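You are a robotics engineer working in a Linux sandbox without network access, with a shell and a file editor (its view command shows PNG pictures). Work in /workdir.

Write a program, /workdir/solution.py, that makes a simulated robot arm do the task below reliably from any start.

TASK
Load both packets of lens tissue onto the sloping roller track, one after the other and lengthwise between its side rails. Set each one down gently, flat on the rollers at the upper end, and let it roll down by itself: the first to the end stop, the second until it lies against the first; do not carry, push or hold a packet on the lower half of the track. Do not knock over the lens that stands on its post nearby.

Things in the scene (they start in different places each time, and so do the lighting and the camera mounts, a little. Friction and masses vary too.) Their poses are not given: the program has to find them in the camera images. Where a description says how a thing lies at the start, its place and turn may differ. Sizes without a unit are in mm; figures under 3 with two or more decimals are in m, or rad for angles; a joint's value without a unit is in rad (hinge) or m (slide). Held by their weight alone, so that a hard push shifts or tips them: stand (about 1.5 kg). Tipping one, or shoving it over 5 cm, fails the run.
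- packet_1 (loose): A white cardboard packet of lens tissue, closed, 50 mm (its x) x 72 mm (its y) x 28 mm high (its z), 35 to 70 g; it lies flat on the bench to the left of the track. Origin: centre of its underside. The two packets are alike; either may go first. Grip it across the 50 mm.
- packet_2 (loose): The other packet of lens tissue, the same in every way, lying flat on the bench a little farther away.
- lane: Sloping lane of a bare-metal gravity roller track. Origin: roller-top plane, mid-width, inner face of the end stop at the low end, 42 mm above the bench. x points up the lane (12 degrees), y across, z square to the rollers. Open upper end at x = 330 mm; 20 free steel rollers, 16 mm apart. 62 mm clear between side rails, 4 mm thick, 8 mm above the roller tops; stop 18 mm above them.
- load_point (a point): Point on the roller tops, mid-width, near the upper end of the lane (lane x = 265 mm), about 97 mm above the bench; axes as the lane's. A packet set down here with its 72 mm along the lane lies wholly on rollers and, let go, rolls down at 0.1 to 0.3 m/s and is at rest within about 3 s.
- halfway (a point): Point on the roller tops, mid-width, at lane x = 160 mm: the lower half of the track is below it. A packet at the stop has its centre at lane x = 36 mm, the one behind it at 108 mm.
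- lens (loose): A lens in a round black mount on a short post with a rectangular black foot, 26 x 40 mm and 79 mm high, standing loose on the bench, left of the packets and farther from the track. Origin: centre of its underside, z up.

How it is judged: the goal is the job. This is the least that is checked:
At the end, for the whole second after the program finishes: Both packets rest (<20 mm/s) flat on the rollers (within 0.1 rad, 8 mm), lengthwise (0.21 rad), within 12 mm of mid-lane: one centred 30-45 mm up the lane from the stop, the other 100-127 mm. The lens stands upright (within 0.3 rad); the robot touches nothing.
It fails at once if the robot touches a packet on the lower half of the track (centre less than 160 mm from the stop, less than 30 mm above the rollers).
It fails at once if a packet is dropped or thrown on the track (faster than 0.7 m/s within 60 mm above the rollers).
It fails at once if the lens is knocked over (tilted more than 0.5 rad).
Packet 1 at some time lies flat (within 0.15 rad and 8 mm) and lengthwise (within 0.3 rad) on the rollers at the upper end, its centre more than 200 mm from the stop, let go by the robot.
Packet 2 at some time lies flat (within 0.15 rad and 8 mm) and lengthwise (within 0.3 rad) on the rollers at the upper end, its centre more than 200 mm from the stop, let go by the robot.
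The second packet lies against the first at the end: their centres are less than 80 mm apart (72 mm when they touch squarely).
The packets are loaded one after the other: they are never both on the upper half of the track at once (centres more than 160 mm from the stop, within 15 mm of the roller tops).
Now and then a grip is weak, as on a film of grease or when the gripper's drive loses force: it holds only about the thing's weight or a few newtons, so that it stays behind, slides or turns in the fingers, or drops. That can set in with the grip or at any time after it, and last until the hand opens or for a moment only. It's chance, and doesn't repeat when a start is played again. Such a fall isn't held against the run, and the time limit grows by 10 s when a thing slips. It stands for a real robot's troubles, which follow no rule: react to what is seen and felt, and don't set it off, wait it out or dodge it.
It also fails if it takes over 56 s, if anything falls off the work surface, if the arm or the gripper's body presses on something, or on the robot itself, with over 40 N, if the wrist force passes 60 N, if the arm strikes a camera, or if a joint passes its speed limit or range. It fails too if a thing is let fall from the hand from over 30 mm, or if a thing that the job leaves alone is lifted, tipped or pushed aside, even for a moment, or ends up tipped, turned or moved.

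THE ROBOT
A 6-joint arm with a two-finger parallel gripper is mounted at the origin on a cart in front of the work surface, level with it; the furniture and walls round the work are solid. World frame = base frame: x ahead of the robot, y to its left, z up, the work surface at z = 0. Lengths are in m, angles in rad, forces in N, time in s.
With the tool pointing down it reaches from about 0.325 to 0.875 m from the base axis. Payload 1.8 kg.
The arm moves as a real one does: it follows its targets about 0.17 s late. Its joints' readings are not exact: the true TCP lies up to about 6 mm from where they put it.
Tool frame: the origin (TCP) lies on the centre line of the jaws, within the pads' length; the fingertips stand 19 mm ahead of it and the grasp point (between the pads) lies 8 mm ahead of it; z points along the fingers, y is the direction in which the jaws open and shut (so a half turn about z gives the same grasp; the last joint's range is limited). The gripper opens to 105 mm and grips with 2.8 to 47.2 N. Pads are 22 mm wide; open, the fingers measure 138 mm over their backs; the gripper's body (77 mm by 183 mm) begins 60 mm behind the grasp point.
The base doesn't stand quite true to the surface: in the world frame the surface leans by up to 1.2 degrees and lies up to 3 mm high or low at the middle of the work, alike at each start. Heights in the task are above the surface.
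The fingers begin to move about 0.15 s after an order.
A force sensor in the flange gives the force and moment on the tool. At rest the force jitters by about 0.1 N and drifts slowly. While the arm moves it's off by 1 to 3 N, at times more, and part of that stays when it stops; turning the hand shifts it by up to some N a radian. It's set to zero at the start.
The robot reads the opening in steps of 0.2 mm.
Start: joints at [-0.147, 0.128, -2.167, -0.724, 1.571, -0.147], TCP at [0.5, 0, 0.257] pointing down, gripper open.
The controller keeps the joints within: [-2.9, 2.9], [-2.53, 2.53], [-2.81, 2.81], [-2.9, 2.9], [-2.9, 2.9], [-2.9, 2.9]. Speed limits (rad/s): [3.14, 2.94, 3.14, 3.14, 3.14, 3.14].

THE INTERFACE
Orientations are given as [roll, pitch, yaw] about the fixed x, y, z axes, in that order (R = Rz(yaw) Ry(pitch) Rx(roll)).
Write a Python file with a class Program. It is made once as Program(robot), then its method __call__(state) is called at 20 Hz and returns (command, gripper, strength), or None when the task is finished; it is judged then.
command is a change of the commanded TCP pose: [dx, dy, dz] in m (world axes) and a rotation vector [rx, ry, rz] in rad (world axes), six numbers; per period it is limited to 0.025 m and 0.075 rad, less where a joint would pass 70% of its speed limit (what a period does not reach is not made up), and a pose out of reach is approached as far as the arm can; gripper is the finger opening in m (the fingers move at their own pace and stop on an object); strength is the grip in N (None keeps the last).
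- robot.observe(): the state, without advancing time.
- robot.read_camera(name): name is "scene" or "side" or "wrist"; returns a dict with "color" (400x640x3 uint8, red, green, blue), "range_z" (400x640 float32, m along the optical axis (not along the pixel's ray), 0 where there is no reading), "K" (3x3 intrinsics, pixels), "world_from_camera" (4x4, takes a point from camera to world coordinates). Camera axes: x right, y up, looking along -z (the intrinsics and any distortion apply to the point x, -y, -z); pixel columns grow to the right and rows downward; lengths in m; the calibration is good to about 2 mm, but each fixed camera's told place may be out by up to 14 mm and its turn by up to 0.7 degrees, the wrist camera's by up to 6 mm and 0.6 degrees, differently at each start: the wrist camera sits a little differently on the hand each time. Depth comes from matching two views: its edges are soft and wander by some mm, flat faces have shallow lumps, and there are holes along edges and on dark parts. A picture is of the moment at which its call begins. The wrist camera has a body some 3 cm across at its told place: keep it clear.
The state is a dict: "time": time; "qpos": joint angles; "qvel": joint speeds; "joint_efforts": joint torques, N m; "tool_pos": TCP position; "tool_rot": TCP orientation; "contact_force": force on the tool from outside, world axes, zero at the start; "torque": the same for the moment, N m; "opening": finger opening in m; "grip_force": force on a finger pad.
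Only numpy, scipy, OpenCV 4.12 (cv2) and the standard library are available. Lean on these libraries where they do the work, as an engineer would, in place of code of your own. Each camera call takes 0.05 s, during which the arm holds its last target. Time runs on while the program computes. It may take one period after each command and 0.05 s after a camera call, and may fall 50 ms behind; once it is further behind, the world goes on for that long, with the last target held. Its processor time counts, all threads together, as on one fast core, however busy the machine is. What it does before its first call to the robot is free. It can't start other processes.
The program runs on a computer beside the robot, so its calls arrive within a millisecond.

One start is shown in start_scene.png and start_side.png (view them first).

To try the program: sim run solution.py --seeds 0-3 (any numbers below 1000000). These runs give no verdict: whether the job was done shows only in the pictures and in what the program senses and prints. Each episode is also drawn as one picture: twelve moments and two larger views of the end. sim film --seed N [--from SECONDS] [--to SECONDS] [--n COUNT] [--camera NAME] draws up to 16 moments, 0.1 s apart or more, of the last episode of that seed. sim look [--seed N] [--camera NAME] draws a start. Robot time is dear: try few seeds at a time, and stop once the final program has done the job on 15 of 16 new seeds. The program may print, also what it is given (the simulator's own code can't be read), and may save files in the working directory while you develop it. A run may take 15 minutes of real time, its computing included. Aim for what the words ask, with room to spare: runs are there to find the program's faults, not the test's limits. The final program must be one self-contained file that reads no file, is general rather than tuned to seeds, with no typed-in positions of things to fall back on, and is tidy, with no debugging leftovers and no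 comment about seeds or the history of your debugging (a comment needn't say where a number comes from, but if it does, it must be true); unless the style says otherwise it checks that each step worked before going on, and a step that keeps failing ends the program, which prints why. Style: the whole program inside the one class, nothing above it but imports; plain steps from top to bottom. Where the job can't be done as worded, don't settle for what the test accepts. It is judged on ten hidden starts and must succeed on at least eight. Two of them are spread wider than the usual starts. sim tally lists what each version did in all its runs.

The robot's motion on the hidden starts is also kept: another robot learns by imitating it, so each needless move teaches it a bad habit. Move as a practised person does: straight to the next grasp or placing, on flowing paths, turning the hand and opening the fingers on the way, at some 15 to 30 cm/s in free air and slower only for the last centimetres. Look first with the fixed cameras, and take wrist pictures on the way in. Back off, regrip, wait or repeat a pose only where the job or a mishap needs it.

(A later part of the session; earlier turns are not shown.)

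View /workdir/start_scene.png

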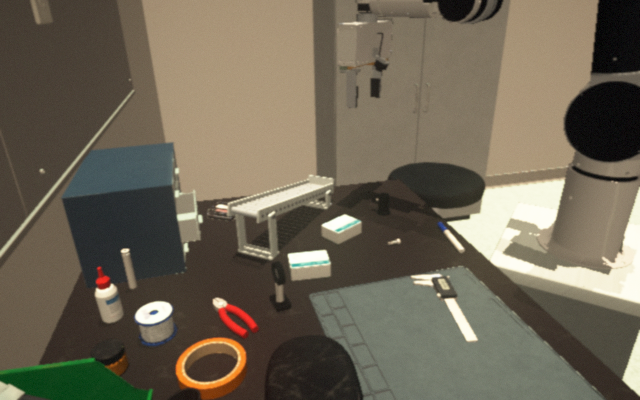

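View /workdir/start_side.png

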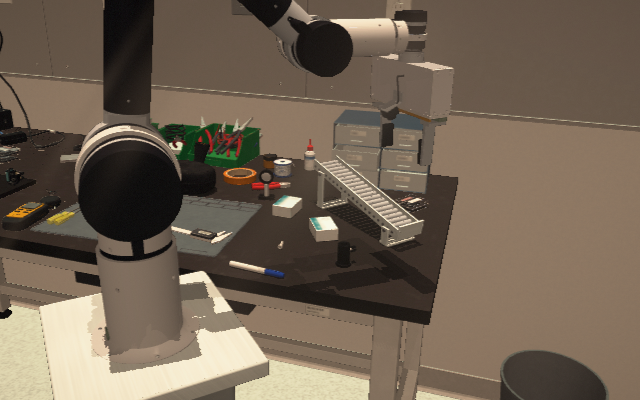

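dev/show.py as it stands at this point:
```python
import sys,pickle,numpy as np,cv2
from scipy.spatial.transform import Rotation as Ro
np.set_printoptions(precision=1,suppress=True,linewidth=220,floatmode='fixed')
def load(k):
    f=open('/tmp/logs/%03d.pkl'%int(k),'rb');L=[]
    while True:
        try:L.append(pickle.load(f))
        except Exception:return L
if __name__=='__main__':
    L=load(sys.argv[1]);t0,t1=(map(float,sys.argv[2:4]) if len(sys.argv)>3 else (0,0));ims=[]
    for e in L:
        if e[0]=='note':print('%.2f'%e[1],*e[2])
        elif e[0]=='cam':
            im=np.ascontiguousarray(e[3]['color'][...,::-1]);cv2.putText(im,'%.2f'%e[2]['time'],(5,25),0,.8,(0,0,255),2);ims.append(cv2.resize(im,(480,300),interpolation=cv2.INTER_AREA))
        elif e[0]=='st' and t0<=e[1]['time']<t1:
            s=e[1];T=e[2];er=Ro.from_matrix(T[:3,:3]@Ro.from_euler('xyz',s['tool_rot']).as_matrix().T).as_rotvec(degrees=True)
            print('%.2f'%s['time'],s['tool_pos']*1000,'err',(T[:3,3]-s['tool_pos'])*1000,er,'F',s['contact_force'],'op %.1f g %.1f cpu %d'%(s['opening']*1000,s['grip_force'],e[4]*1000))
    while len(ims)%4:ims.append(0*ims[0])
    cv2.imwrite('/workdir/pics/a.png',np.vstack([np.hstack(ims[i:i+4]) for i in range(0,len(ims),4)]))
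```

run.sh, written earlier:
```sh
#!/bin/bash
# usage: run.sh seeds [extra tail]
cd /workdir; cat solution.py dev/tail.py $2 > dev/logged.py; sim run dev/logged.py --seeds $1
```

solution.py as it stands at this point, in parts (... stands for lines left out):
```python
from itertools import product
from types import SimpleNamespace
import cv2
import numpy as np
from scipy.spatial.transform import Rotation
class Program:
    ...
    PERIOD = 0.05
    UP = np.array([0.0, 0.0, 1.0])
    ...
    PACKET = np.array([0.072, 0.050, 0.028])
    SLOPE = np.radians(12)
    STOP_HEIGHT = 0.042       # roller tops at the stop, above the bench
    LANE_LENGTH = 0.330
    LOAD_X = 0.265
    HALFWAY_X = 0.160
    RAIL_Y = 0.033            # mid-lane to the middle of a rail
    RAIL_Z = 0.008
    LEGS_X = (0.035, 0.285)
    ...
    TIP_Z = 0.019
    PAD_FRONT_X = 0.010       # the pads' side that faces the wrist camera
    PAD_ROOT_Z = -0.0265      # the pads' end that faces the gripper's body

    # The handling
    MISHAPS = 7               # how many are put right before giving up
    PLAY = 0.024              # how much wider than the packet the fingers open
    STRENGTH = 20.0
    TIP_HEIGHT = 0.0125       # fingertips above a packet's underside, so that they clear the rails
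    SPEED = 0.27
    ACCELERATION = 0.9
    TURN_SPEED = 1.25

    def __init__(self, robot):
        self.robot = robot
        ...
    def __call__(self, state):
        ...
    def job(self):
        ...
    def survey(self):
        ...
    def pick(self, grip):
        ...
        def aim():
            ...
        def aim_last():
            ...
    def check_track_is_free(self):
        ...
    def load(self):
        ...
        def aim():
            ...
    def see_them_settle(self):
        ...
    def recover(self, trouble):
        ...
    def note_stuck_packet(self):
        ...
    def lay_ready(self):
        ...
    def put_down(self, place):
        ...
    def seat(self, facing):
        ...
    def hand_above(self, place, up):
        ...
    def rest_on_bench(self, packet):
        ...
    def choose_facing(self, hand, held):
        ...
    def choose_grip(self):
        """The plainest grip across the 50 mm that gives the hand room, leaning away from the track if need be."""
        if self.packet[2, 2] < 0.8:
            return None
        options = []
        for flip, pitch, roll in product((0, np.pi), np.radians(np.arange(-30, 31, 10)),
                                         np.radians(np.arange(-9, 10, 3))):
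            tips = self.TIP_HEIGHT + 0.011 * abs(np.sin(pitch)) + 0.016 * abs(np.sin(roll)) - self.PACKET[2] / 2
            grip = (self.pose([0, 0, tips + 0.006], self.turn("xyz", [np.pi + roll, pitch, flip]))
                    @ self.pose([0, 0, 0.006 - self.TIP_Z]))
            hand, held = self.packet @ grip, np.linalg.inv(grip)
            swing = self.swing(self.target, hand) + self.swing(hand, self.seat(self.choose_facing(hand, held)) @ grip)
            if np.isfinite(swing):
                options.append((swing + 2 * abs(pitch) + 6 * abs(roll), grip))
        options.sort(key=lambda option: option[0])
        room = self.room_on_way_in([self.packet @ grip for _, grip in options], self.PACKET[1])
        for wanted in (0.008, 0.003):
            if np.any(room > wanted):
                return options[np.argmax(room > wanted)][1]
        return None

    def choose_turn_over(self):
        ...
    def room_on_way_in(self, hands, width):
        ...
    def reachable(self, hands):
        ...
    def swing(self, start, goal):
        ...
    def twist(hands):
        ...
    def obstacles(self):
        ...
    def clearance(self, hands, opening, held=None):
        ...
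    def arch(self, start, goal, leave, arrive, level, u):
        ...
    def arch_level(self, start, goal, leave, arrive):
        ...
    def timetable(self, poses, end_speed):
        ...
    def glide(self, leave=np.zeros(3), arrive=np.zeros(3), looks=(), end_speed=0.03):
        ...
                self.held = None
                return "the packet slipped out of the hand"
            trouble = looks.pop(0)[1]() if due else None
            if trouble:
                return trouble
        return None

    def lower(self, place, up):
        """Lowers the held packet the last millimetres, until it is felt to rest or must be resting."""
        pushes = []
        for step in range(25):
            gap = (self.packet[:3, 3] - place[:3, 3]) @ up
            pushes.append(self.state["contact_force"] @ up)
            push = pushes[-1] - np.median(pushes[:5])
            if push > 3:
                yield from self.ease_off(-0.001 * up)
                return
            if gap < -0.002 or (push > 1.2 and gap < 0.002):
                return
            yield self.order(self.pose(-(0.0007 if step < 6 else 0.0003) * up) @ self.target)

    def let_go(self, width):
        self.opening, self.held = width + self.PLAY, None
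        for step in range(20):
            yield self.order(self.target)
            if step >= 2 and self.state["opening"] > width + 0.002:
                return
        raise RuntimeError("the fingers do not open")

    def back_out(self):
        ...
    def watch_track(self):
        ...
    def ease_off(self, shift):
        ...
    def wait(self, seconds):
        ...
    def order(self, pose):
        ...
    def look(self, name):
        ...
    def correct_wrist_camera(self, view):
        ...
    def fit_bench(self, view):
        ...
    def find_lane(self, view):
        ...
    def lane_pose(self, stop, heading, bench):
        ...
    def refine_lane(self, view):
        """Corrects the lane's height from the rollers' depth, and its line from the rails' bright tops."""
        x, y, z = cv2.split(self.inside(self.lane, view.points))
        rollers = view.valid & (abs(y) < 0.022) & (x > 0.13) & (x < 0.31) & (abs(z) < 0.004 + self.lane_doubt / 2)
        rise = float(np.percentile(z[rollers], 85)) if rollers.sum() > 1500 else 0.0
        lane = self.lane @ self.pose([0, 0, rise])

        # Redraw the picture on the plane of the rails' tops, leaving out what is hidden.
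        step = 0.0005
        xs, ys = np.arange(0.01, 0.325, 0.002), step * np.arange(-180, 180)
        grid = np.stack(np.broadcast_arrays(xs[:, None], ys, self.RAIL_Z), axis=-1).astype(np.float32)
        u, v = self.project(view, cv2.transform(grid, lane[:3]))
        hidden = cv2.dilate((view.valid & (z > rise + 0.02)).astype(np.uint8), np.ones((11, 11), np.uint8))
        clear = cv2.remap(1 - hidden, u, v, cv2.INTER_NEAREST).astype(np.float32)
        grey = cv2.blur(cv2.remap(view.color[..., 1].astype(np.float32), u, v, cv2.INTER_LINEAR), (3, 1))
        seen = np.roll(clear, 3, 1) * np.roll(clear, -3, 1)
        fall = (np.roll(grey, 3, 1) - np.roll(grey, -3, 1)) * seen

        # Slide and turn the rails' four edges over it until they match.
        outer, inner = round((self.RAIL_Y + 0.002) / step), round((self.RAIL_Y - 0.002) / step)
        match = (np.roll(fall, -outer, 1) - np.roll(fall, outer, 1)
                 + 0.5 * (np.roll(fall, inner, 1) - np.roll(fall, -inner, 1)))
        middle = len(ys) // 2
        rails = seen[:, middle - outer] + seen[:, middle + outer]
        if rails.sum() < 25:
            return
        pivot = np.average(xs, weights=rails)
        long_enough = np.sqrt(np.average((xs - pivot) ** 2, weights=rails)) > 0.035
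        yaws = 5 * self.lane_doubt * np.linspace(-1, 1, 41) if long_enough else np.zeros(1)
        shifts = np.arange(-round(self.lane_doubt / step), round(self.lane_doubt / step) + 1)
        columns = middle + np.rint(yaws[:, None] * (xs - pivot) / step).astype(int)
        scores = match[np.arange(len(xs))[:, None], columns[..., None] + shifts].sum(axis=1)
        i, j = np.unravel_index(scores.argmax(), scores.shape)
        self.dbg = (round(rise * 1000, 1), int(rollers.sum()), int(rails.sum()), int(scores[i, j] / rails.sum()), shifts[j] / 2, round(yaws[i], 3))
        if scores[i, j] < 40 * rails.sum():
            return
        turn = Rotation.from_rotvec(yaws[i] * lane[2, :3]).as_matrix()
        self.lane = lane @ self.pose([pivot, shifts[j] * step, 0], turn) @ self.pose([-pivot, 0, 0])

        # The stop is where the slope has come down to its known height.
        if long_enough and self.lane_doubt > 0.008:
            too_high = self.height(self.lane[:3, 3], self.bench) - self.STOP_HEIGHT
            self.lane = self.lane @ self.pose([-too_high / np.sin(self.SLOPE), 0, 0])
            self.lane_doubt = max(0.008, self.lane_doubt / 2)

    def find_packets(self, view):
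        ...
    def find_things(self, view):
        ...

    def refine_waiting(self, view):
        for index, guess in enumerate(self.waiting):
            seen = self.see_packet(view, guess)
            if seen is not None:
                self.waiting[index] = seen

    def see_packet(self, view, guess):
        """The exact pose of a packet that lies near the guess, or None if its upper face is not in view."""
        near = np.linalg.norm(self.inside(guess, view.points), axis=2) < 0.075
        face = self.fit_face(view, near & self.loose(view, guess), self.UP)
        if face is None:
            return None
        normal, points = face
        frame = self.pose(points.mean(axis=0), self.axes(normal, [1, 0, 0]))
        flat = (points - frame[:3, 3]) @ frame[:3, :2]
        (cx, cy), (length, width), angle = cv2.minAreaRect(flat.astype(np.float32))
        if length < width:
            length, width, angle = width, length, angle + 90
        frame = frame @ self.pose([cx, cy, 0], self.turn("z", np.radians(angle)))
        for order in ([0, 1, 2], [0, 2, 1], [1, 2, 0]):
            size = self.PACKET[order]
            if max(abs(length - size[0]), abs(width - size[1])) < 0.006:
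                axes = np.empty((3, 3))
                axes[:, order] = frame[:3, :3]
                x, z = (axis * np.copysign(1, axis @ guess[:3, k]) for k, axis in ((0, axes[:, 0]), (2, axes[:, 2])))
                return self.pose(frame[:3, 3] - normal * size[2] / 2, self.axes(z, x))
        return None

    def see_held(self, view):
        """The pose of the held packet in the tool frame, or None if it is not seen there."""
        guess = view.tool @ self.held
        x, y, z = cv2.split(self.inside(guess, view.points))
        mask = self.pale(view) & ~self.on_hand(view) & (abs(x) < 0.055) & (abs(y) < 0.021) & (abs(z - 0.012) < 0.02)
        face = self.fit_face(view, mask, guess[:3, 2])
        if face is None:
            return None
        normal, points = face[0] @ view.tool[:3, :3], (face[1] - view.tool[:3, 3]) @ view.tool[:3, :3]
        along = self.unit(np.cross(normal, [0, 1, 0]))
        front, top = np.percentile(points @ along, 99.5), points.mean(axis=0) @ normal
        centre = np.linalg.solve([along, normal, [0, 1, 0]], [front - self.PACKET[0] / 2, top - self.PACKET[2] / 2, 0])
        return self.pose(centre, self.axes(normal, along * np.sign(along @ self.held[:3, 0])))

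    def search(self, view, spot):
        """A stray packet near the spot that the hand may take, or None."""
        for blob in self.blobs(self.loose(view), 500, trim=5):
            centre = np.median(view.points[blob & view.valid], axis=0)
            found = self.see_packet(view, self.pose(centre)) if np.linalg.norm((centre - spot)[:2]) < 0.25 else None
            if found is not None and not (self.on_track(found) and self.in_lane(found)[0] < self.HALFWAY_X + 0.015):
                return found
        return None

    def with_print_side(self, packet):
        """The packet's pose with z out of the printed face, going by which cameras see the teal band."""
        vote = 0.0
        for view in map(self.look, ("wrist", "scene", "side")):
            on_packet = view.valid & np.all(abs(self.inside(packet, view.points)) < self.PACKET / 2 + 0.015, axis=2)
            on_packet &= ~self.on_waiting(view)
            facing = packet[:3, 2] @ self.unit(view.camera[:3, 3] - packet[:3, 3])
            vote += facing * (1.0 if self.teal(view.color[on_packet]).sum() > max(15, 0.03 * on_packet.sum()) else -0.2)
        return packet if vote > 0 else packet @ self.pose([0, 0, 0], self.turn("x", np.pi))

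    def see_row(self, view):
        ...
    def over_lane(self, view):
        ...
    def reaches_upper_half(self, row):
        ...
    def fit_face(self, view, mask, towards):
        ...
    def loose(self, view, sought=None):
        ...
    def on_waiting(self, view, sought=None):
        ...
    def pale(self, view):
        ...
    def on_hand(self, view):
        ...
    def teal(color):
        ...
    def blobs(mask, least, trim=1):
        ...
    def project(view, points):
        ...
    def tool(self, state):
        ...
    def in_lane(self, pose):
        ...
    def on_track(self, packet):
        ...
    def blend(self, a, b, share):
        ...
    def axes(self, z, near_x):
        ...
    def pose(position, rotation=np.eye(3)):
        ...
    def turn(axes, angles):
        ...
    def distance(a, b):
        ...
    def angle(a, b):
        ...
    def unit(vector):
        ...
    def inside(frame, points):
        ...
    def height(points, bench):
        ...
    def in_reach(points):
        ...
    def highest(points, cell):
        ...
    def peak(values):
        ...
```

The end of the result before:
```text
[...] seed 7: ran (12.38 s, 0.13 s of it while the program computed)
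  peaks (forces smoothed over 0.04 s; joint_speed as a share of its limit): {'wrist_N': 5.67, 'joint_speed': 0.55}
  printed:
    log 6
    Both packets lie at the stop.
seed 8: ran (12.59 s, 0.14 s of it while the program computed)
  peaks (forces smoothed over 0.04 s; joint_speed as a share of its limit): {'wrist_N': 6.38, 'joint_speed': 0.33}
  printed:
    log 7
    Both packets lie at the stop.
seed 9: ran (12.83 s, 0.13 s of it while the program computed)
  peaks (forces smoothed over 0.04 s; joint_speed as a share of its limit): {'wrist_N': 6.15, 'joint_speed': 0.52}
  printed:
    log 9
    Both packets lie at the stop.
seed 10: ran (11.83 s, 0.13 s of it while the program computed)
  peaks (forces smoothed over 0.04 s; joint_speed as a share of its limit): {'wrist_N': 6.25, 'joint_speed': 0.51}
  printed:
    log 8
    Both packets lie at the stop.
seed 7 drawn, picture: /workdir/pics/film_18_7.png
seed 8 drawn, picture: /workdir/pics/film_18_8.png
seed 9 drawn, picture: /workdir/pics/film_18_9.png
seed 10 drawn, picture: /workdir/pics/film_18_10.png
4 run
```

```bash
cd /workdir; cat > dev/summ.py <<'E'
from show import *
import sys
def T(v): 
    M=np.eye(4);M[:3,3]=np.array(v[:3])/1000;M[:3,:3]=Ro.from_euler('xyz',v[3:],degrees=True).as_matrix();return M
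for k in sys.argv[1:]:
    L=load(k);lane=held=None;o='log %s '%k;prev=None;ent=None;fm=0;gm=99;f0=None;hs=[]
    for e in L:
        if e[0]=='note':
            if e[2][0]=='lane':lane=T(e[2][1])
            if e[2][0]=='held' and e[2][1]:held=T(e[2][1]);hs.append(e[2][1])
            if e[2][0]=='GRIP' and e[2][1]:o+='\n   grip r%.0f p%.0f'%((e[2][1][3]%360)-180,e[2][1][4]);held=None;ent=None;hs=[];gm=99;f0=None;fm=0
        if e[0]=='st' and held is not None:
            s=e[1];M=np.eye(4);M[:3,3]=s['tool_pos'];M[:3,:3]=Ro.from_euler('xyz',s['tool_rot']).as_matrix()
            P=np.linalg.inv(lane)@M@held;q=P[:3,3]*1000-[0,0,14]
            if e[3]==0: gm=min(gm,s['grip_force'])
            if ent is None and abs(q[1])<25 and q[2]<10: ent=q[1];f0=s['contact_force']@lane[:3,2];te=s['time']
            if f0 is not None: fm=max(fm,s['contact_force']@lane[:3,2]-f0)
            if prev is not None and prev[3]==0 and e[3]>0 and ent is not None:
                o+=' | held z %.1f..%.1f roll %.1f gmin %.1f | entry y %.1f | release %.2f (+%.2f) at %s yaw %.1f'%(hs[0][2],hs[-1][2],hs[-1][3]%360-180,gm,ent,s['time'],s['time']-te,q,np.degrees(np.arcsin(P[1,0])))
            if prev is not None and prev[1]['opening']<.052<=s['opening'] and ent is not None: o+=' push %.1f'%fm;held=None
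        if e[0]=='st':prev=e
    print(o)
E
python3 dev/summ.py 6 7 8 9; python3 - <<'E'
import cv2,numpy as np
cv2.imwrite('/workdir/pics/b.png',np.vstack([np.hstack([cv2.imread(f'/workdir/pics/film_18_{k}.png')[675:,600:] for k in r]) for r in ((7,8),(9,10))]))
E
python3 dev/show.py 9 2.2 7.6 | cut -c1-130
```

View /workdir/pics/b.png

```text
log 6 
   grip r0 p0 | held z 19.3..19.3 roll 0.0 gmin 20.0 | entry y 0.4 | release 4.73 (+0.65) at [ 0.7 -1.6 -2.4] yaw 0.1
   grip r0 p0 | held z 20.3..20.3 roll 0.2 gmin 20.0 | entry y 2.5 | release 9.48 (+0.75) at [ 0.0 -2.2 -3.0] yaw 0.0 push 3.8
log 7 
   grip r0 p0 | held z 19.8..19.9 roll 0.1 gmin 20.0 | entry y -0.5 | release 4.94 (+0.65) at [ 0.4 -1.9 -2.2] yaw 0.1
   grip r-6 p0 | held z 21.7..21.7 roll 5.8 gmin 19.8 | entry y 0.1 | release 9.69 (+0.90) at [-0.7 -2.4 -2.6] yaw -0.1 push 7.0
log 8 
   grip r0 p0 | held z 19.9..20.0 roll 0.2 gmin 20.0 | entry y 0.4 | release 4.48 (+0.50) at [ 0.4 -1.0 -2.9] yaw 0.0
   grip r0 p0 | held z 20.5..20.5 roll -0.3 gmin 19.9 | entry y 3.4 | release 8.93 (+0.55) at [-0.1 -1.2 -3.1] yaw 0.0 push 7.6
log 9 
   grip r0 p0 | held z 21.4..21.4 roll 0.0 gmin 20.0 | entry y -1.2 | release 4.83 (+0.80) at [ 0.1 -1.1 -1.5] yaw -0.1
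   grip r0 p0 | held z 21.3..21.3 roll 0.0 gmin 20.0 | entry y -0.5 | release 9.93 (+1.10) at [-0.1 -2.7 -2.1] yaw -0.3 push 6.9
0.00 lane [525.5, 221.2, 97.5, -0.8, -12.3, 82.1] (1.8, 8411, 313, 196, np.float64(-7.5), np.float64(-0.037))
0.00 lane [525.6, 221.7, 97.5, -0.8, -12.3, 82.1] (-0.1, 7000, 316, 198, np.float64(0.0), np.float64(0.0))
0.00 packet None
0.00 packet [383.6, 260.3, 12.3, -0.3, -0.5, 43.3]
0.00 GRIP [0.0, 0.0, 17.5, 180.0, 0.0, 0.0]
1.13 packet [383.4, 260.9, 13.5, -0.3, -0.8, 43.9]
1.13 packet [378.9, 113.7, 12.4, -0.4, -0.7, 51.7]
1.33 packet None
1.33 packet [378.2, 113.7, 12.5, -0.4, -0.8, 53.0]
2.23 [379.2 112.1  34.2] err [-1.2  1.5 -4.2] [-0.0  0.1  0.3] F [-0.7  2.8 -0.2] op 49.8 g 20.0 cpu 0
2.28 [379.3 112.4  34.2] err [-1.4  1.2 -3.0] [-0.1  0.1  0.3] F [-0.8  2.4 -0.1] op 49.8 g 20.0 cpu 9
2.33 [379.3 112.5  34.1] err [-1.4  1.0  0.4] [-0.1  0.1  0.2] F [-1.1  2.2  1.3] op 49.8 g 20.0 cpu 0
2.38 [379.4 112.7  34.1] err [-1.5  0.9  6.0] [-0.1  0.2  0.2] F [-0.7  2.3  1.6] op 49.8 g 20.0 cpu 0
2.43 [379.4 112.7  34.1] err [-1.5  0.8 13.9] [-0.1  0.2  0.2] F [-1.2  2.7  0.8] op 49.8 g 20.0 cpu 0
2.48 [379.4 112.8  34.6] err [-1.4  0.8 23.6] [-0.1  0.1  0.2] F [-0.7  2.8 -0.4] op 49.8 g 20.0 cpu 0
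2.53 [379.1 112.9  36.0] err [ 0.5  1.6 33.5] [ 0.1 -0.2  0.6] F [-1.1  2.9 -1.5] op 49.8 g 20.0 cpu 0
2.58 [379.9 113.0  40.2] err [ 6.1  5.3 47.5] [ 0.7 -0.6  2.2] F [-0.6  2.4 -1.3] op 49.8 g 20.0 cpu 0
2.63 held [-0.7, 0.0, 21.4, -180.0, -0.0, 0.0]
2.63 lane [525.6, 221.7, 97.5, -0.8, -12.3, 82.1] (-0.1, 7000, 316, 198, np.float64(0.0), np.float64(0.0))
2.63 packet [368.8, 248.3, -8.5, -13.9, 88.9, 31.5]
2.63 [380.9 113.1  47.0] err [14.8 11.0 57.4] [ 1.6 -1.0  4.4] F [ 0.4  2.1 -0.3] op 49.8 g 20.0 cpu 35
2.73 [383.2 115.0  67.4] err [20.1 13.6 47.3] [ 1.9 -1.3  5.4] F [ 0.1  3.1 -0.1] op 49.8 g 20.0 cpu 0
2.78 [385.8 116.9  79.1] err [25.8 16.7 45.1] [ 2.3 -1.3  6.5] F [-1.1  2.5  0.7] op 49.8 g 20.0 cpu 0
2.83 [390.3 119.8  90.0] err [30.0 19.1 43.0] [ 2.6 -1.5  7.4] F [-2.3  2.2 -0.5] op 49.8 g 20.0 cpu 0
2.88 [397.0 123.6 101.3] err [32.5 20.9 39.9] [ 2.8 -1.4  8.0] F [-0.5  3.8  0.3] op 49.8 g 20.0 cpu 0
2.93 [404.8 127.9 112.6] err [39.1 25.5 39.7] [ 3.3 -1.5  9.6] F [ 0.2  3.4 -0.2] op 49.8 g 20.0 cpu 0
2.98 held [-0.7, 0.0, 21.4, 180.0, -0.0, 0.0]
2.98 lane [525.8, 221.6, 97.8, -0.8, -12.3, 82.0] (0.3, 14614, 163, 178, np.float64(0.0), np.float64(-0.002))
2.98 packet [382.8, 261.4, 13.5, -0.1, -0.9, 43.6]
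2.98 [413.1 132.7 123.2] err [46.0 30.1 39.0] [ 3.8 -1.6 11.1] F [-0.9  2.5  0.3] op 49.8 g 20.0 cpu 37
3.08 [431.5 143.7 141.8] err [38.0 25.7 25.9] [ 3.1 -1.1  9.1] F [-1.8  1.9  0.6] op 49.8 g 20.0 cpu 0
3.13 [439.9 148.9 149.3] err [40.4 27.5 23.2] [ 3.2 -1.1  9.3] F [-1.5  2.7  0.4] op 49.8 g 20.0 cpu 0
3.18 [448.7 154.7 155.5] err [42.4 28.8 20.4] [ 3.2 -1.3  9.2] F [-1.6  2.7 -0.7] op 49.8 g 20.0 cpu 0
3.23 [458.7 161.0 161.7] err [42.6 29.5 15.9] [ 3.0 -1.2  8.8] F [-1.0  3.2  0.2] op 49.8 g 20.0 cpu 0
3.28 [469.2 167.5 167.6] err [43.6 31.3  8.5] [ 2.8 -1.1  8.1] F [-1.0  3.6 -0.7] op 49.8 g 20.0 cpu 0
3.33 held [-0.7, 0.0, 21.4, -180.0, -0.1, 0.0]
3.33 lane [525.8, 221.7, 97.6, -0.8, -12.3, 82.1] (-0.3, 4982, 97, 204, np.float64(0.0), np.float64(0.002))
3.33 packet [383.2, 261.8, 13.0, -0.2, -0.9, 44.1]
3.33 [480.2 174.3 174.1] err [39.6 30.4 -3.4] [ 2.1 -0.6  6.4] F [-0.8  2.5  1.7] op 49.8 g 20.0 cpu 33
3.43 [501.4 187.9 182.8] err [ 20.9  19.5 -17.6] [0.8 0.4 3.0] F [-1.4  3.2  0.3] op 49.8 g 20.0 cpu 0
3.48 [508.7 193.1 182.9] err [ 14.5  16.1 -24.0] [0.4 0.6 2.0] F [-2.7  2.9 -0.1] op 49.8 g 20.0 cpu 0
3.53 [514.5 197.7 181.0] err [  8.9  12.7 -27.6] [0.1 0.7 1.3] F [-1.8  3.0  1.3] op 49.8 g 20.0 cpu 0
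3.58 [518.3 201.5 176.4] err [  5.3   9.8 -27.3] [0.0 0.4 0.8] F [-0.6  3.8  0.9] op 49.8 g 20.0 cpu 0
3.63 [520.1 204.4 170.0] err [  3.7   7.9 -25.8] [0.0 0.1 0.6] F [-1.7  3.4  0.5] op 49.8 g 20.0 cpu 0
3.68 held [-0.7, 0.0, 21.4, -180.0, -0.1, 0.0]
3.68 lane [525.3, 221.8, 97.2, -0.8, -12.3, 82.1] (-0.3, 2239, 50, 179, np.float64(0.5), np.float64(0.0))
3.68 packet [383.3, 261.7, 12.6, -0.2, -0.9, 44.0]
3.68 [521.5 206.7 164.0] err [  2.3   6.5 -23.4] [-0.0 -0.1  0.4] F [-2.2  3.1 -0.3] op 49.8 g 20.0 cpu 40
3.78 [522.9 209.7 153.4] err [  0.8   3.9 -14.6] [-0.0 -0.2  0.1] F [-1.6  3.3 -0.8] op 49.8 g 20.0 cpu 0
3.83 [523.3 210.6 149.6] err [  0.5   3.3 -12.3] [-0.0 -0.2  0.0] F [-1.7  3.0 -0.2] op 49.8 g 20.0 cpu 0
3.88 [523.8 211.3 146.9] err [ -0.0   2.8 -10.7] [-0.0 -0.2  0.1] F [-1.7  3.4  0.1] op 49.8 g 20.0 cpu 0
3.93 [524.2 212.0 144.8] err [-0.4  2.3 -9.5] [-0.1 -0.1  0.1] F [-1.6  3.4  0.0] op 49.8 g 20.0 cpu 0
3.98 [524.5 212.5 143.0] err [-0.7  1.9 -8.1] [-0.1 -0.1  0.1] F [-1.7  3.6 -0.1] op 49.8 g 20.0 cpu 0
4.03 [524.6 212.9 141.5] err [-0.9  1.6 -7.2] [-0.1 -0.0  0.1] F [-1.9  3.7  0.3] op 49.8 g 20.0 cpu 0
4.08 [524.8 213.3 140.3] err [-0.9  1.5 -6.7] [-0.1 -0.0  0.1] F [-1.3  3.9  0.1] op 49.8 g 20.0 cpu 0
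4.13 [524.8 213.5 139.3] err [-1.0  1.4 -6.5] [-0.1 -0.0  0.1] F [-1.7  3.3 -0.2] op 49.8 g 20.0 cpu 0
4.18 [524.9 213.7 138.6] err [-1.1  1.3 -6.5] [-0.1  0.0  0.1] F [-2.0  3.7 -0.1] op 49.8 g 20.0 cpu 0
4.23 [525.0 213.9 138.0] err [-1.1  1.3 -6.5] [-0.1  0.0  0.1] F [-1.7  3.4  0.3] op 49.8 g 20.0 cpu 0
4.28 [525.1 214.0 137.4] err [-1.1  1.3 -6.6] [-0.1  0.0  0.2] F [-2.2  3.5  0.4] op 49.8 g 20.0 cpu 0
4.33 [525.1 214.2 136.6] err [-1.1  1.2 -6.1] [-0.1  0.0  0.2] F [-2.1  3.6  0.5] op 49.8 g 20.0 cpu 0
4.38 [525.1 214.3 135.9] err [-1.1  1.1 -5.6] [-0.1  0.0  0.2] F [-1.9  3.8  0.4] op 49.8 g 20.0 cpu 0
4.43 [525.1 214.5 135.0] err [-1.1  1.0 -5.1] [-0.1 -0.0  0.2] F [-2.2  3.9  0.3] op 49.8 g 20.0 cpu 0
4.48 [525.0 214.6 134.3] err [-1.0  1.0 -4.6] [-0.1 -0.0  0.2] F [-2.1  3.7  0.3] op 49.8 g 20.0 cpu 0
4.53 [525.0 214.7 133.7] err [-1.0  1.0 -4.4] [-0.1 -0.0  0.2] F [-2.1  3.4  0.2] op 49.8 g 20.0 cpu 0
4.58 [525.0 214.7 133.3] err [-1.0  0.9 -4.2] [-0.1 -0.0  0.2] F [-1.8  3.3  0.4] op 49.8 g 20.0 cpu 0
4.63 [525.0 214.8 133.0] err [-1.0  0.9 -4.2] [-0.1 -0.0  0.2] F [-1.8  2.9  0.1] op 49.8 g 20.0 cpu 0
4.68 [525.0 214.9 132.7] err [-1.0  0.9 -4.2] [-0.1 -0.0  0.2] F [-2.0  3.0  0.7] op 49.8 g 20.0 cpu 0
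4.73 [525.1 214.9 132.5] err [-1.0  0.9 -4.3] [-0.1 -0.0  0.2] F [-2.0  2.7  0.4] op 49.8 g 20.0 cpu 0
4.78 [525.1 215.0 132.2] err [-1.0  0.9 -4.3] [-0.1 -0.0  0.2] F [-1.9  3.0  0.6] op 49.8 g 20.0 cpu 0
4.83 held [-0.8, 0.0, 21.4, -180.0, 0.1, 0.0]
4.83 lane [525.3, 221.5, 98.6, -0.8, -12.3, 82.1] (1.4, 2518, 40, 187, np.float64(0.0), np.float64(0.0))
4.83 packet [383.9, 261.1, 12.5, -0.0, -0.9, 43.1]
4.83 [525.1 215.1 131.9] err [-1.0  0.9 -4.0] [-0.1 -0.0  0.2] F [-2.1  2.8  1.1] op 49.8 g 20.0 cpu 33
4.93 [525.9 215.3 132.0] err [-1.8  0.6 -4.1] [-0.1  0.1  0.2] F [-2.6  2.7  3.3] op 49.8 g 20.0 cpu 0
4.98 [526.1 215.4 132.0] err [-2.0  0.6 -4.1] [-0.1  0.1  0.2] F [-2.7  2.2  4.7] op 49.8 g 20.0 cpu 0
5.03 [526.1 215.4 132.0] err [-2.0  0.5 -4.1] [-0.2  0.1  0.2] F [-3.2  2.0  5.6] op 49.8 g 20.0 cpu 0
5.08 GRIP [0.0, 0.0, 17.5, 180.0, 0.0, 0.0]
5.08 [526.0 215.4 131.8] err [-2.0  0.3 -2.8] [-0.1  0.1  0.2] F [-2.3  3.4  0.5] op 54.1 g 0.0 cpu 23
5.13 [526.0 215.4 131.6] err [-2.1 -0.4  0.7] [-0.1  0.1  0.2] F [-2.4  3.6  0.5] op 61.7 g 0.0 cpu 0
5.18 [526.0 215.4 131.6] err [-2.3 -1.6  6.2] [-0.1  0.1  0.2] F [-2.1  3.3  0.5] op 69.3 g 0.0 cpu 0
5.23 [526.0 215.5 131.6] err [-2.7 -3.3 13.7] [-0.1  0.1  0.2] F [-1.9  3.4  0.4] op 72.4 g 0.0 cpu 0
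5.28 [525.8 215.4 131.7] err [-3.3 -4.5 20.4] [-0.2  0.1 -0.0] F [-1.7  3.5  0.6] op 73.4 g 0.0 cpu 0
5.33 [524.5 215.2 132.5] err [-4.7 -4.6 25.0] [-0.3 -0.2 -0.8] F [-1.5  3.0 -0.8] op 73.8 g 0.0 cpu 0
5.38 [523.3 214.9 136.2] err [-8.2 -3.7 25.5] [-0.7 -0.1 -2.3] F [-1.6  3.0 -1.1] op 74.0 g 0.0 cpu 0
5.43 [523.0 214.9 143.0] err [-14.8  -2.0  21.9] [-1.3  0.3 -4.6] F [-1.3  3.4 -0.9] op 74.0 g 0.0 cpu 0
5.48 [523.2 214.9 151.3] err [-24.4   0.8  15.4] [-2.2  1.1 -7.2] F [-2.5  3.7  0.0] op 74.0 g 0.0 cpu 0
5.53 [523.1 213.7 159.3] err [-34.8   5.3   7.5] [-2.8  1.9 -9.4] F [-1.0  2.7  1.9] op 74.0 g 0.0 cpu 0
5.58 [519.8 213.2 165.0] err [-42.1   9.6   0.4] [ -3.3   2.4 -11.0] F [-0.2  2.4  1.3] op 74.0 g 0.0 cpu 0
5.63 [513.6 214.0 168.6] err [-46.7  12.7  -5.7] [ -3.6   2.6 -12.1] F [-0.7  2.4  1.0] op 74.0 g 0.0 cpu 0
5.68 [505.2 216.1 170.2] err [-49.1  14.7 -11.0] [ -3.8   2.7 -12.8] F [-0.7  1.2  0.9] op 74.0 g 0.0 cpu 0
5.73 [495.1 219.0 169.7] err [-50.0  16.0 -15.2] [ -3.9   2.4 -13.2] F [-0.3  1.0  1.2] op 74.0 g 0.0 cpu 0
5.78 [484.3 222.5 168.0] err [-50.4  16.9 -19.5] [ -3.9   2.2 -13.4] F [-0.6  2.0  0.2] op 74.0 g 0.0 cpu 0
5.83 [473.9 226.5 166.0] err [-50.7  17.2 -24.6] [ -3.9   2.2 -13.2] F [-0.7  2.7  0.2] op 74.0 g 0.0 cpu 0
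5.88 [463.4 230.7 162.9] err [-54.7  19.0 -34.1] [ -4.0   2.3 -13.7] F [-0.0  3.6  0.3] op 74.0 g 0.0 cpu 0
5.93 packet [383.5, 262.2, 12.5, -0.4, -0.8, 43.6]
5.93 [452.6 235.1 158.7] err [-56.4  20.1 -45.2] [ -4.0   2.2 -13.0] F [-1.0  2.5  0.2] op 74.0 g 0.0 cpu 18
6.03 [431.8 244.7 149.4] err [-42.0  13.5 -47.4] [-2.9  1.8 -7.8] F [-0.0  3.1  0.2] op 74.0 g 0.0 cpu 0
6.08 [423.1 248.7 143.2] err [-39.1  12.2 -59.5] [-2.4  1.6 -5.6] F [0.2 2.2 0.4] op 74.0 g 0.0 cpu 0
6.13 packet [384.0, 261.6, 12.5, -0.5, -0.8, 44.3]
6.13 [415.3 252.7 135.7] err [-32.2   8.6 -69.0] [-2.0  1.4 -3.3] F [-0.1  2.7  0.2] op 74.0 g 0.0 cpu 19
6.23 [401.5 259.8 113.7] err [-18.2   1.6 -55.7] [-1.3  1.1 -0.8] F [-0.6  2.6  0.6] op 74.0 g 0.0 cpu 0
6.28 [396.1 261.5 101.3] err [-12.7  -0.1 -50.3] [-1.0  0.7 -0.2] F [-1.2  2.5 -0.2] op 74.0 g 0.0 cpu 0
6.33 [393.4 262.7  89.9] err [ -9.8  -1.3 -44.5] [-0.8  0.6  0.1] F [-0.9  2.6 -0.1] op 74.0 g 0.0 cpu 0
6.38 [391.5 263.2  78.7] err [ -8.0  -1.8 -37.7] [-0.7  0.5  0.2] F [-0.8  2.2 -1.2] op 74.0 g 0.0 cpu 0
6.43 [390.1 263.1  68.2] err [ -6.4  -1.7 -30.8] [-0.5  0.3  0.3] F [-0.0  2.6 -0.7] op 74.0 g 0.0 cpu 0
6.48 [388.6 262.8  59.3] err [ -4.9  -1.3 -24.7] [-0.4  0.1  0.3] F [ 0.7  2.0 -0.5] op 74.0 g 0.0 cpu 0
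6.53 [387.4 262.3  52.2] err [ -3.7  -0.7 -19.9] [-0.3 -0.0  0.3] F [ 0.1  3.3 -0.9] op 74.0 g 0.0 cpu 0
6.58 [386.4 261.9  46.8] err [ -2.7  -0.3 -16.3] [-0.3 -0.1  0.2] F [-0.5  2.7 -0.8] op 74.0 g 0.0 cpu 0
6.63 [385.7 261.5  42.7] err [ -2.0  -0.0 -12.7] [-0.2 -0.1  0.2] F [-0.3  3.2 -0.2] op 74.0 g 0.0 cpu 0
6.68 [385.3 261.3  39.6] err [-1.6  0.3 -9.6] [-0.2 -0.1  0.2] F [-0.4  2.4 -0.5] op 74.0 g 0.0 cpu 0
6.73 [385.0 261.0  37.3] err [-1.3  0.5 -7.3] [-0.2 -0.1  0.2] F [-0.5  1.9 -0.3] op 74.0 g 0.0 cpu 0
6.78 [384.7 260.8  35.5] err [-0.9  0.7 -5.5] [-0.1 -0.1  0.2] F [-0.3  2.0 -0.5] op 74.0 g 0.0 cpu 0
6.83 [384.5 260.7  34.5] err [-0.7  0.8 -4.5] [-0.1 -0.1  0.2] F [-0.4  2.1 -0.1] op 74.0 g 0.0 cpu 0
6.88 [384.5 260.7  34.0] err [-0.7  0.8 -4.0] [-0.1 -0.0  0.2] F [-0.5  2.0  0.0] op 69.9 g 0.0 cpu 0
6.93 [384.6 260.7  33.9] err [-0.8  0.8 -4.0] [-0.1  0.0  0.2] F [-0.2  2.0  0.2] op 62.1 g 0.0 cpu 0
6.98 [384.6 260.8  34.0] err [-0.9  0.7 -4.0] [-0.1  0.0  0.2] F [-1.1  4.2  0.1] op 53.3 g 0.0 cpu 0
7.03 [384.7 260.8  34.0] err [-1.0  0.7 -4.0] [-0.1  0.1  0.2] F [-0.7  1.9  0.2] op 49.8 g 20.0 cpu 0
7.08 [384.9 260.9  34.0] err [-1.1  0.6 -2.9] [-0.1  0.1  0.2] F [-0.2  1.9 -0.4] op 49.8 g 20.0 cpu 21
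7.18 [385.4 261.2  34.0] err [-1.7  0.3  0.5] [-0.2  0.2  0.2] F [-0.9  1.7  3.0] op 49.8 g 20.0 cpu 0
7.23 [385.4 261.2  34.0] err [-1.7  0.3  6.1] [-0.2  0.2  0.2] F [-1.0  1.4  3.1] op 49.8 g 20.0 cpu 0
7.28 [385.4 261.3  34.0] err [-1.7  0.3 14.0] [-0.2  0.2  0.2] F [-1.0  1.5  3.2] op 49.8 g 20.0 cpu 0
7.33 [385.5 261.1  34.4] err [-1.7  0.4 24.0] [-0.1  0.2  0.2] F [ 0.1  1.6 -0.7] op 49.8 g 20.0 cpu 0
7.38 [385.1 260.9  35.7] err [-0.2  0.2 34.7] [ 0.1 -0.1  0.6] F [-0.1  1.4 -1.9] op 49.8 g 20.0 cpu 0
7.43 [385.5 261.0  40.1] err [ 3.9 -2.2 49.7] [ 0.6 -0.5  2.1] F [-0.5  1.8 -1.8] op 49.8 g 20.0 cpu 0
7.48 held [-2.1, 0.0, 21.3, -180.0, -0.2, 0.0]
7.48 lane [525.3, 221.5, 98.6, -0.8, -12.3, 82.1] (1.4, 2518, 40, 187, np.float64(0.0), np.float64(0.0))
7.48 [386.7 261.6  47.7] err [10.6 -6.3 60.5] [ 1.3 -0.8  4.7] F [-0.5  1.8 -1.8] op 49.8 g 20.0 cpu 19
7.58 [389.3 262.9  70.3] err [ 14.9 -10.5  49.0] [ 1.8 -0.8  5.8] F [-1.3  2.1 -1.0] op 49.8 g 20.0 cpu 0
7.78 held [-2.1, 0.0, 21.2, -179.9, -0.2, 0.0]
7.78 lane [526.3, 221.7, 97.1, -0.8, -12.3, 82.4] (-1.6, 13130, 69, 132, np.float64(-1.0), np.float64(0.004))
8.13 held [-2.2, 0.0, 21.3, -180.0, -0.2, 0.0]
8.13 lane [526.8, 221.6, 97.2, -0.8, -12.3, 82.4] (0.2, 4482, 57, 197, np.float64(-0.5), np.float64(0.0))
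8.48 held [-2.2, 0.0, 21.3, 180.0, -0.2, 0.0]
8.48 lane [525.3, 221.8, 97.6, -0.8, -12.3, 82.4] (0.4, 1783, 41, 150, np.float64(1.5), np.float64(0.0))
9.93 held [-2.0, 0.0, 21.3, -180.0, -0.2, 0.0]
9.93 lane [525.2, 221.4, 99.1, -0.8, -12.3, 82.4] (1.5, 2415, 40, 174, np.float64(0.0), np.float64(0.0))
```

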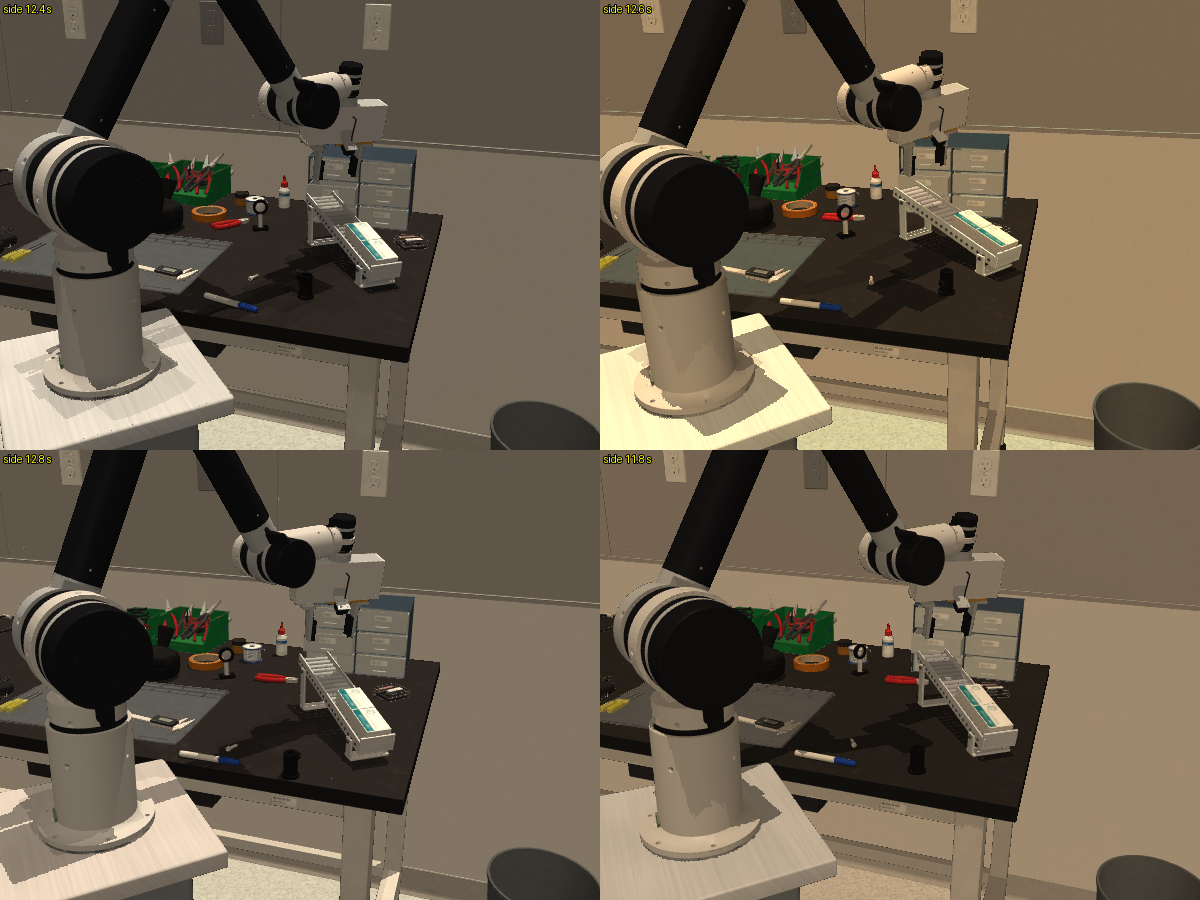

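```bash
cd /workdir; python3 - <<'E'
s=open('solution.py').read()
a=s.index('    def see_packet'); b=s.index('    def see_held')
s=s[:a]+'''    def see_packet(self, view, guess, any_face=False):
        """The exact pose of a packet that lies near the guess, or None if its upper face is not wholly in view."""
        near = cv2.inRange(view.points, guess[:3, 3] - 0.07, guess[:3, 3] + 0.07) > 0
        face = self.fit_face(view, near & self.loose(view, guess), self.UP)
        if face is None:
            return None
        normal, points = face
        frame = self.pose(points.mean(axis=0), self.axes(normal, [1, 0, 0]))
        flat = (points - frame[:3, 3]) @ frame[:3, :2]
        (cx, cy), (length, width), angle = cv2.minAreaRect(flat.astype(np.float32))
        if length < width:
            length, width, angle = width, length, angle + 90
        frame = frame @ self.pose([cx, cy, 0], self.turn("z", np.radians(angle)))

        # The face's size tells which of the packet's axes lie along it, across it and out of it.
        for order in ([0, 1, 2], [0, 2, 1], [1, 2, 0]):
            size = self.PACKET[order]
            expected = any_face or abs(normal @ guess[:3, order[2]]) > 0.8
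            if expected and max(abs(length - size[0]), abs(width - size[1])) < 0.006:
                axes = frame[:3, np.argsort(order)]
                axes = axes * np.copysign(1, np.sum(axes * guess[:3, :3], axis=0))
                packet = self.pose(frame[:3, 3] - normal * size[2] / 2, self.axes(axes[:, 2], axes[:, 0]))
                if packet[2, 3] > self.rest_on_bench(packet)[2, 3] - 0.008:
                    return packet
        return None

'''+s[b:]
a=s.index('    def search'); b=s.index('    def with_print_side')
s=s[:a]+'''    def search(self, view, spot):
        """A stray packet near the spot that the hand may take, or None."""
        for blob in self.blobs(self.loose(view), 500, trim=5):
            guess = self.pose(np.median(view.points[blob & view.valid], axis=0))
            if np.linalg.norm(guess[:2, 3] - spot[:2]) > 0.25:
                continue
            found = self.see_packet(view, guess, any_face=True)
            if found is not None and not (self.on_track(found) and self.in_lane(found)[0] < self.HALFWAY_X + 0.015):
                return found
        return None

'''+s[b:]
s=s.replace('''        rollers = view.valid & (abs(y) < 0.022) & (x > 0.13) & (x < 0.31) & (abs(z) < 0.004 + self.lane_doubt / 2)
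        rise = float(np.percentile(z[rollers], 85)) if rollers.sum() > 1500 else 0.0
''','''        in_front = view.valid & (z > 0.016 + self.lane_doubt / 2)
        hidden = cv2.dilate(in_front.astype(np.uint8), np.ones((11, 11), np.uint8))
        rollers = (view.valid & (hidden == 0) & (abs(y) < 0.022) & (x > 0.13) & (x < 0.31)
                   & (abs(z) < 0.004 + self.lane_doubt / 2))
        rise = float(np.percentile(z[rollers], 85)) if rollers.sum() > 3000 else 0.0
''')
s=s.replace('''        hidden = cv2.dilate((view.valid & (z > rise + 0.02)).astype(np.uint8), np.ones((11, 11), np.uint8))
''','')
s=s.replace("TIP_HEIGHT = 0.0125 ","TIP_HEIGHT = 0.0115 ").replace("0.016 * abs(np.sin(roll))","0.028 * abs(np.sin(roll))")
a=s.index('    def lower'); b=s.index('    def let_go')
s=s[:a]+'''    def lower(self, place, up):
        """Lowers the held packet the last millimetres, until it is felt to rest or must be resting."""
        pushes = []
        for _ in range(25):
            gap = (self.packet[:3, 3] - place[:3, 3]) @ up
            pushes.append(self.state["contact_force"] @ up)
            push = pushes[-1] - np.median(pushes[:5])
            if push > 3 or (push > 1.2 and gap < 0.002) or gap < -0.0015:
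                break
            step = np.clip(0.15 * gap, 0.0003, 0.001)
            yield self.order(self.pose(-step * up) @ self.target)
        else:
            return
        yield self.order(self.pose(3 * step * up) @ self.target)

'''+s[b:]
s=s.replace('''        pushes = []
        for _ in range(25):''','''        pushes, step = [], 0.0
        for _ in range(25):''').replace('''                break
            step = np.clip(0.15 * gap, 0.0003, 0.001)
            yield self.order(self.pose(-step * up) @ self.target)
        else:
            return
        yield self.order(self.pose(3 * step * up) @ self.target)
''','''                break
            step = np.clip(0.15 * gap, 0.0003, 0.001)
            yield self.order(self.pose(-step * up) @ self.target)
        # Take back the steps that the lagging arm has not made yet.
        yield self.order(self.pose(3 * step * up) @ self.target)
''')
open('solution.py','w').write(s)
E
cat > dev/mkdrop.sh <<'E'
cat > /workdir/dev/drop.py <<F

Logged = Program
class Program(Logged):
    until = None
    def __call__(s, st):
        out = Logged.__call__(s, st)
        if out is None: return None
        if s.until is None and s.held is not None and s.loaded == $1 and ($2):
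            s.until = st['time'] + 0.12; print('STAGED DROP', st['time'], s.in_lane(s.packet).round(3))
        if s.until is not None and st['time'] < s.until: out = (out[0], 0.056, out[2])
        return out
    def with_print_side(s, p):
        r = Logged.with_print_side(s, p); print('found', round(s.state['time'],1), _d(np.linalg.inv(s.lane) @ r)); return r
F
E
bash dev/mkdrop.sh 0 "abs(s.in_lane(s.target)[1]) < 0.075"; dev/run.sh 11-12 dev/drop.py
```

```text
seed 11: stopped at 9.40 s: the force at the wrist passed 60 N (9.4 s, 0.17 s of it while the program computed)
  peaks (forces smoothed over 0.04 s; joint_speed as a share of its limit): {'wrist_N': 61.14, 'joint_speed': 0.7}
  printed:
    log 11
    STAGED DROP 3.0167 [0.17  0.104 0.031]
    Looking again, because the packet slipped out of the hand.
    found 4.8 [215.6, 65.1, -64.3, 88.3, -11.6, -167.9]
seed 12: ran (19.51 s, 0.26 s of it while the program computed)
  peaks (forces smoothed over 0.04 s; joint_speed as a share of its limit): {'wrist_N': 26.65, 'joint_speed': 0.69}
  printed:
    log 10
    STAGED DROP 3.0667 [0.181 0.097 0.029]
    Looking again, because the packet slipped out of the hand.
    found 5.6 [164.3, 103.2, -63.8, 167.7, -3.4, -106.1]
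    Looking again, because the packet had to be laid ready first.
    found 12.1 [144.2, 164.5, -36.7, 109.8, 77.5, 179.0]
    Stopped: the packet cannot be put down on the bench.
seed 11 drawn, picture: /workdir/pics/film_20_11.png
seed 12 drawn, picture: /workdir/pics/film_20_12.png
2 run
```

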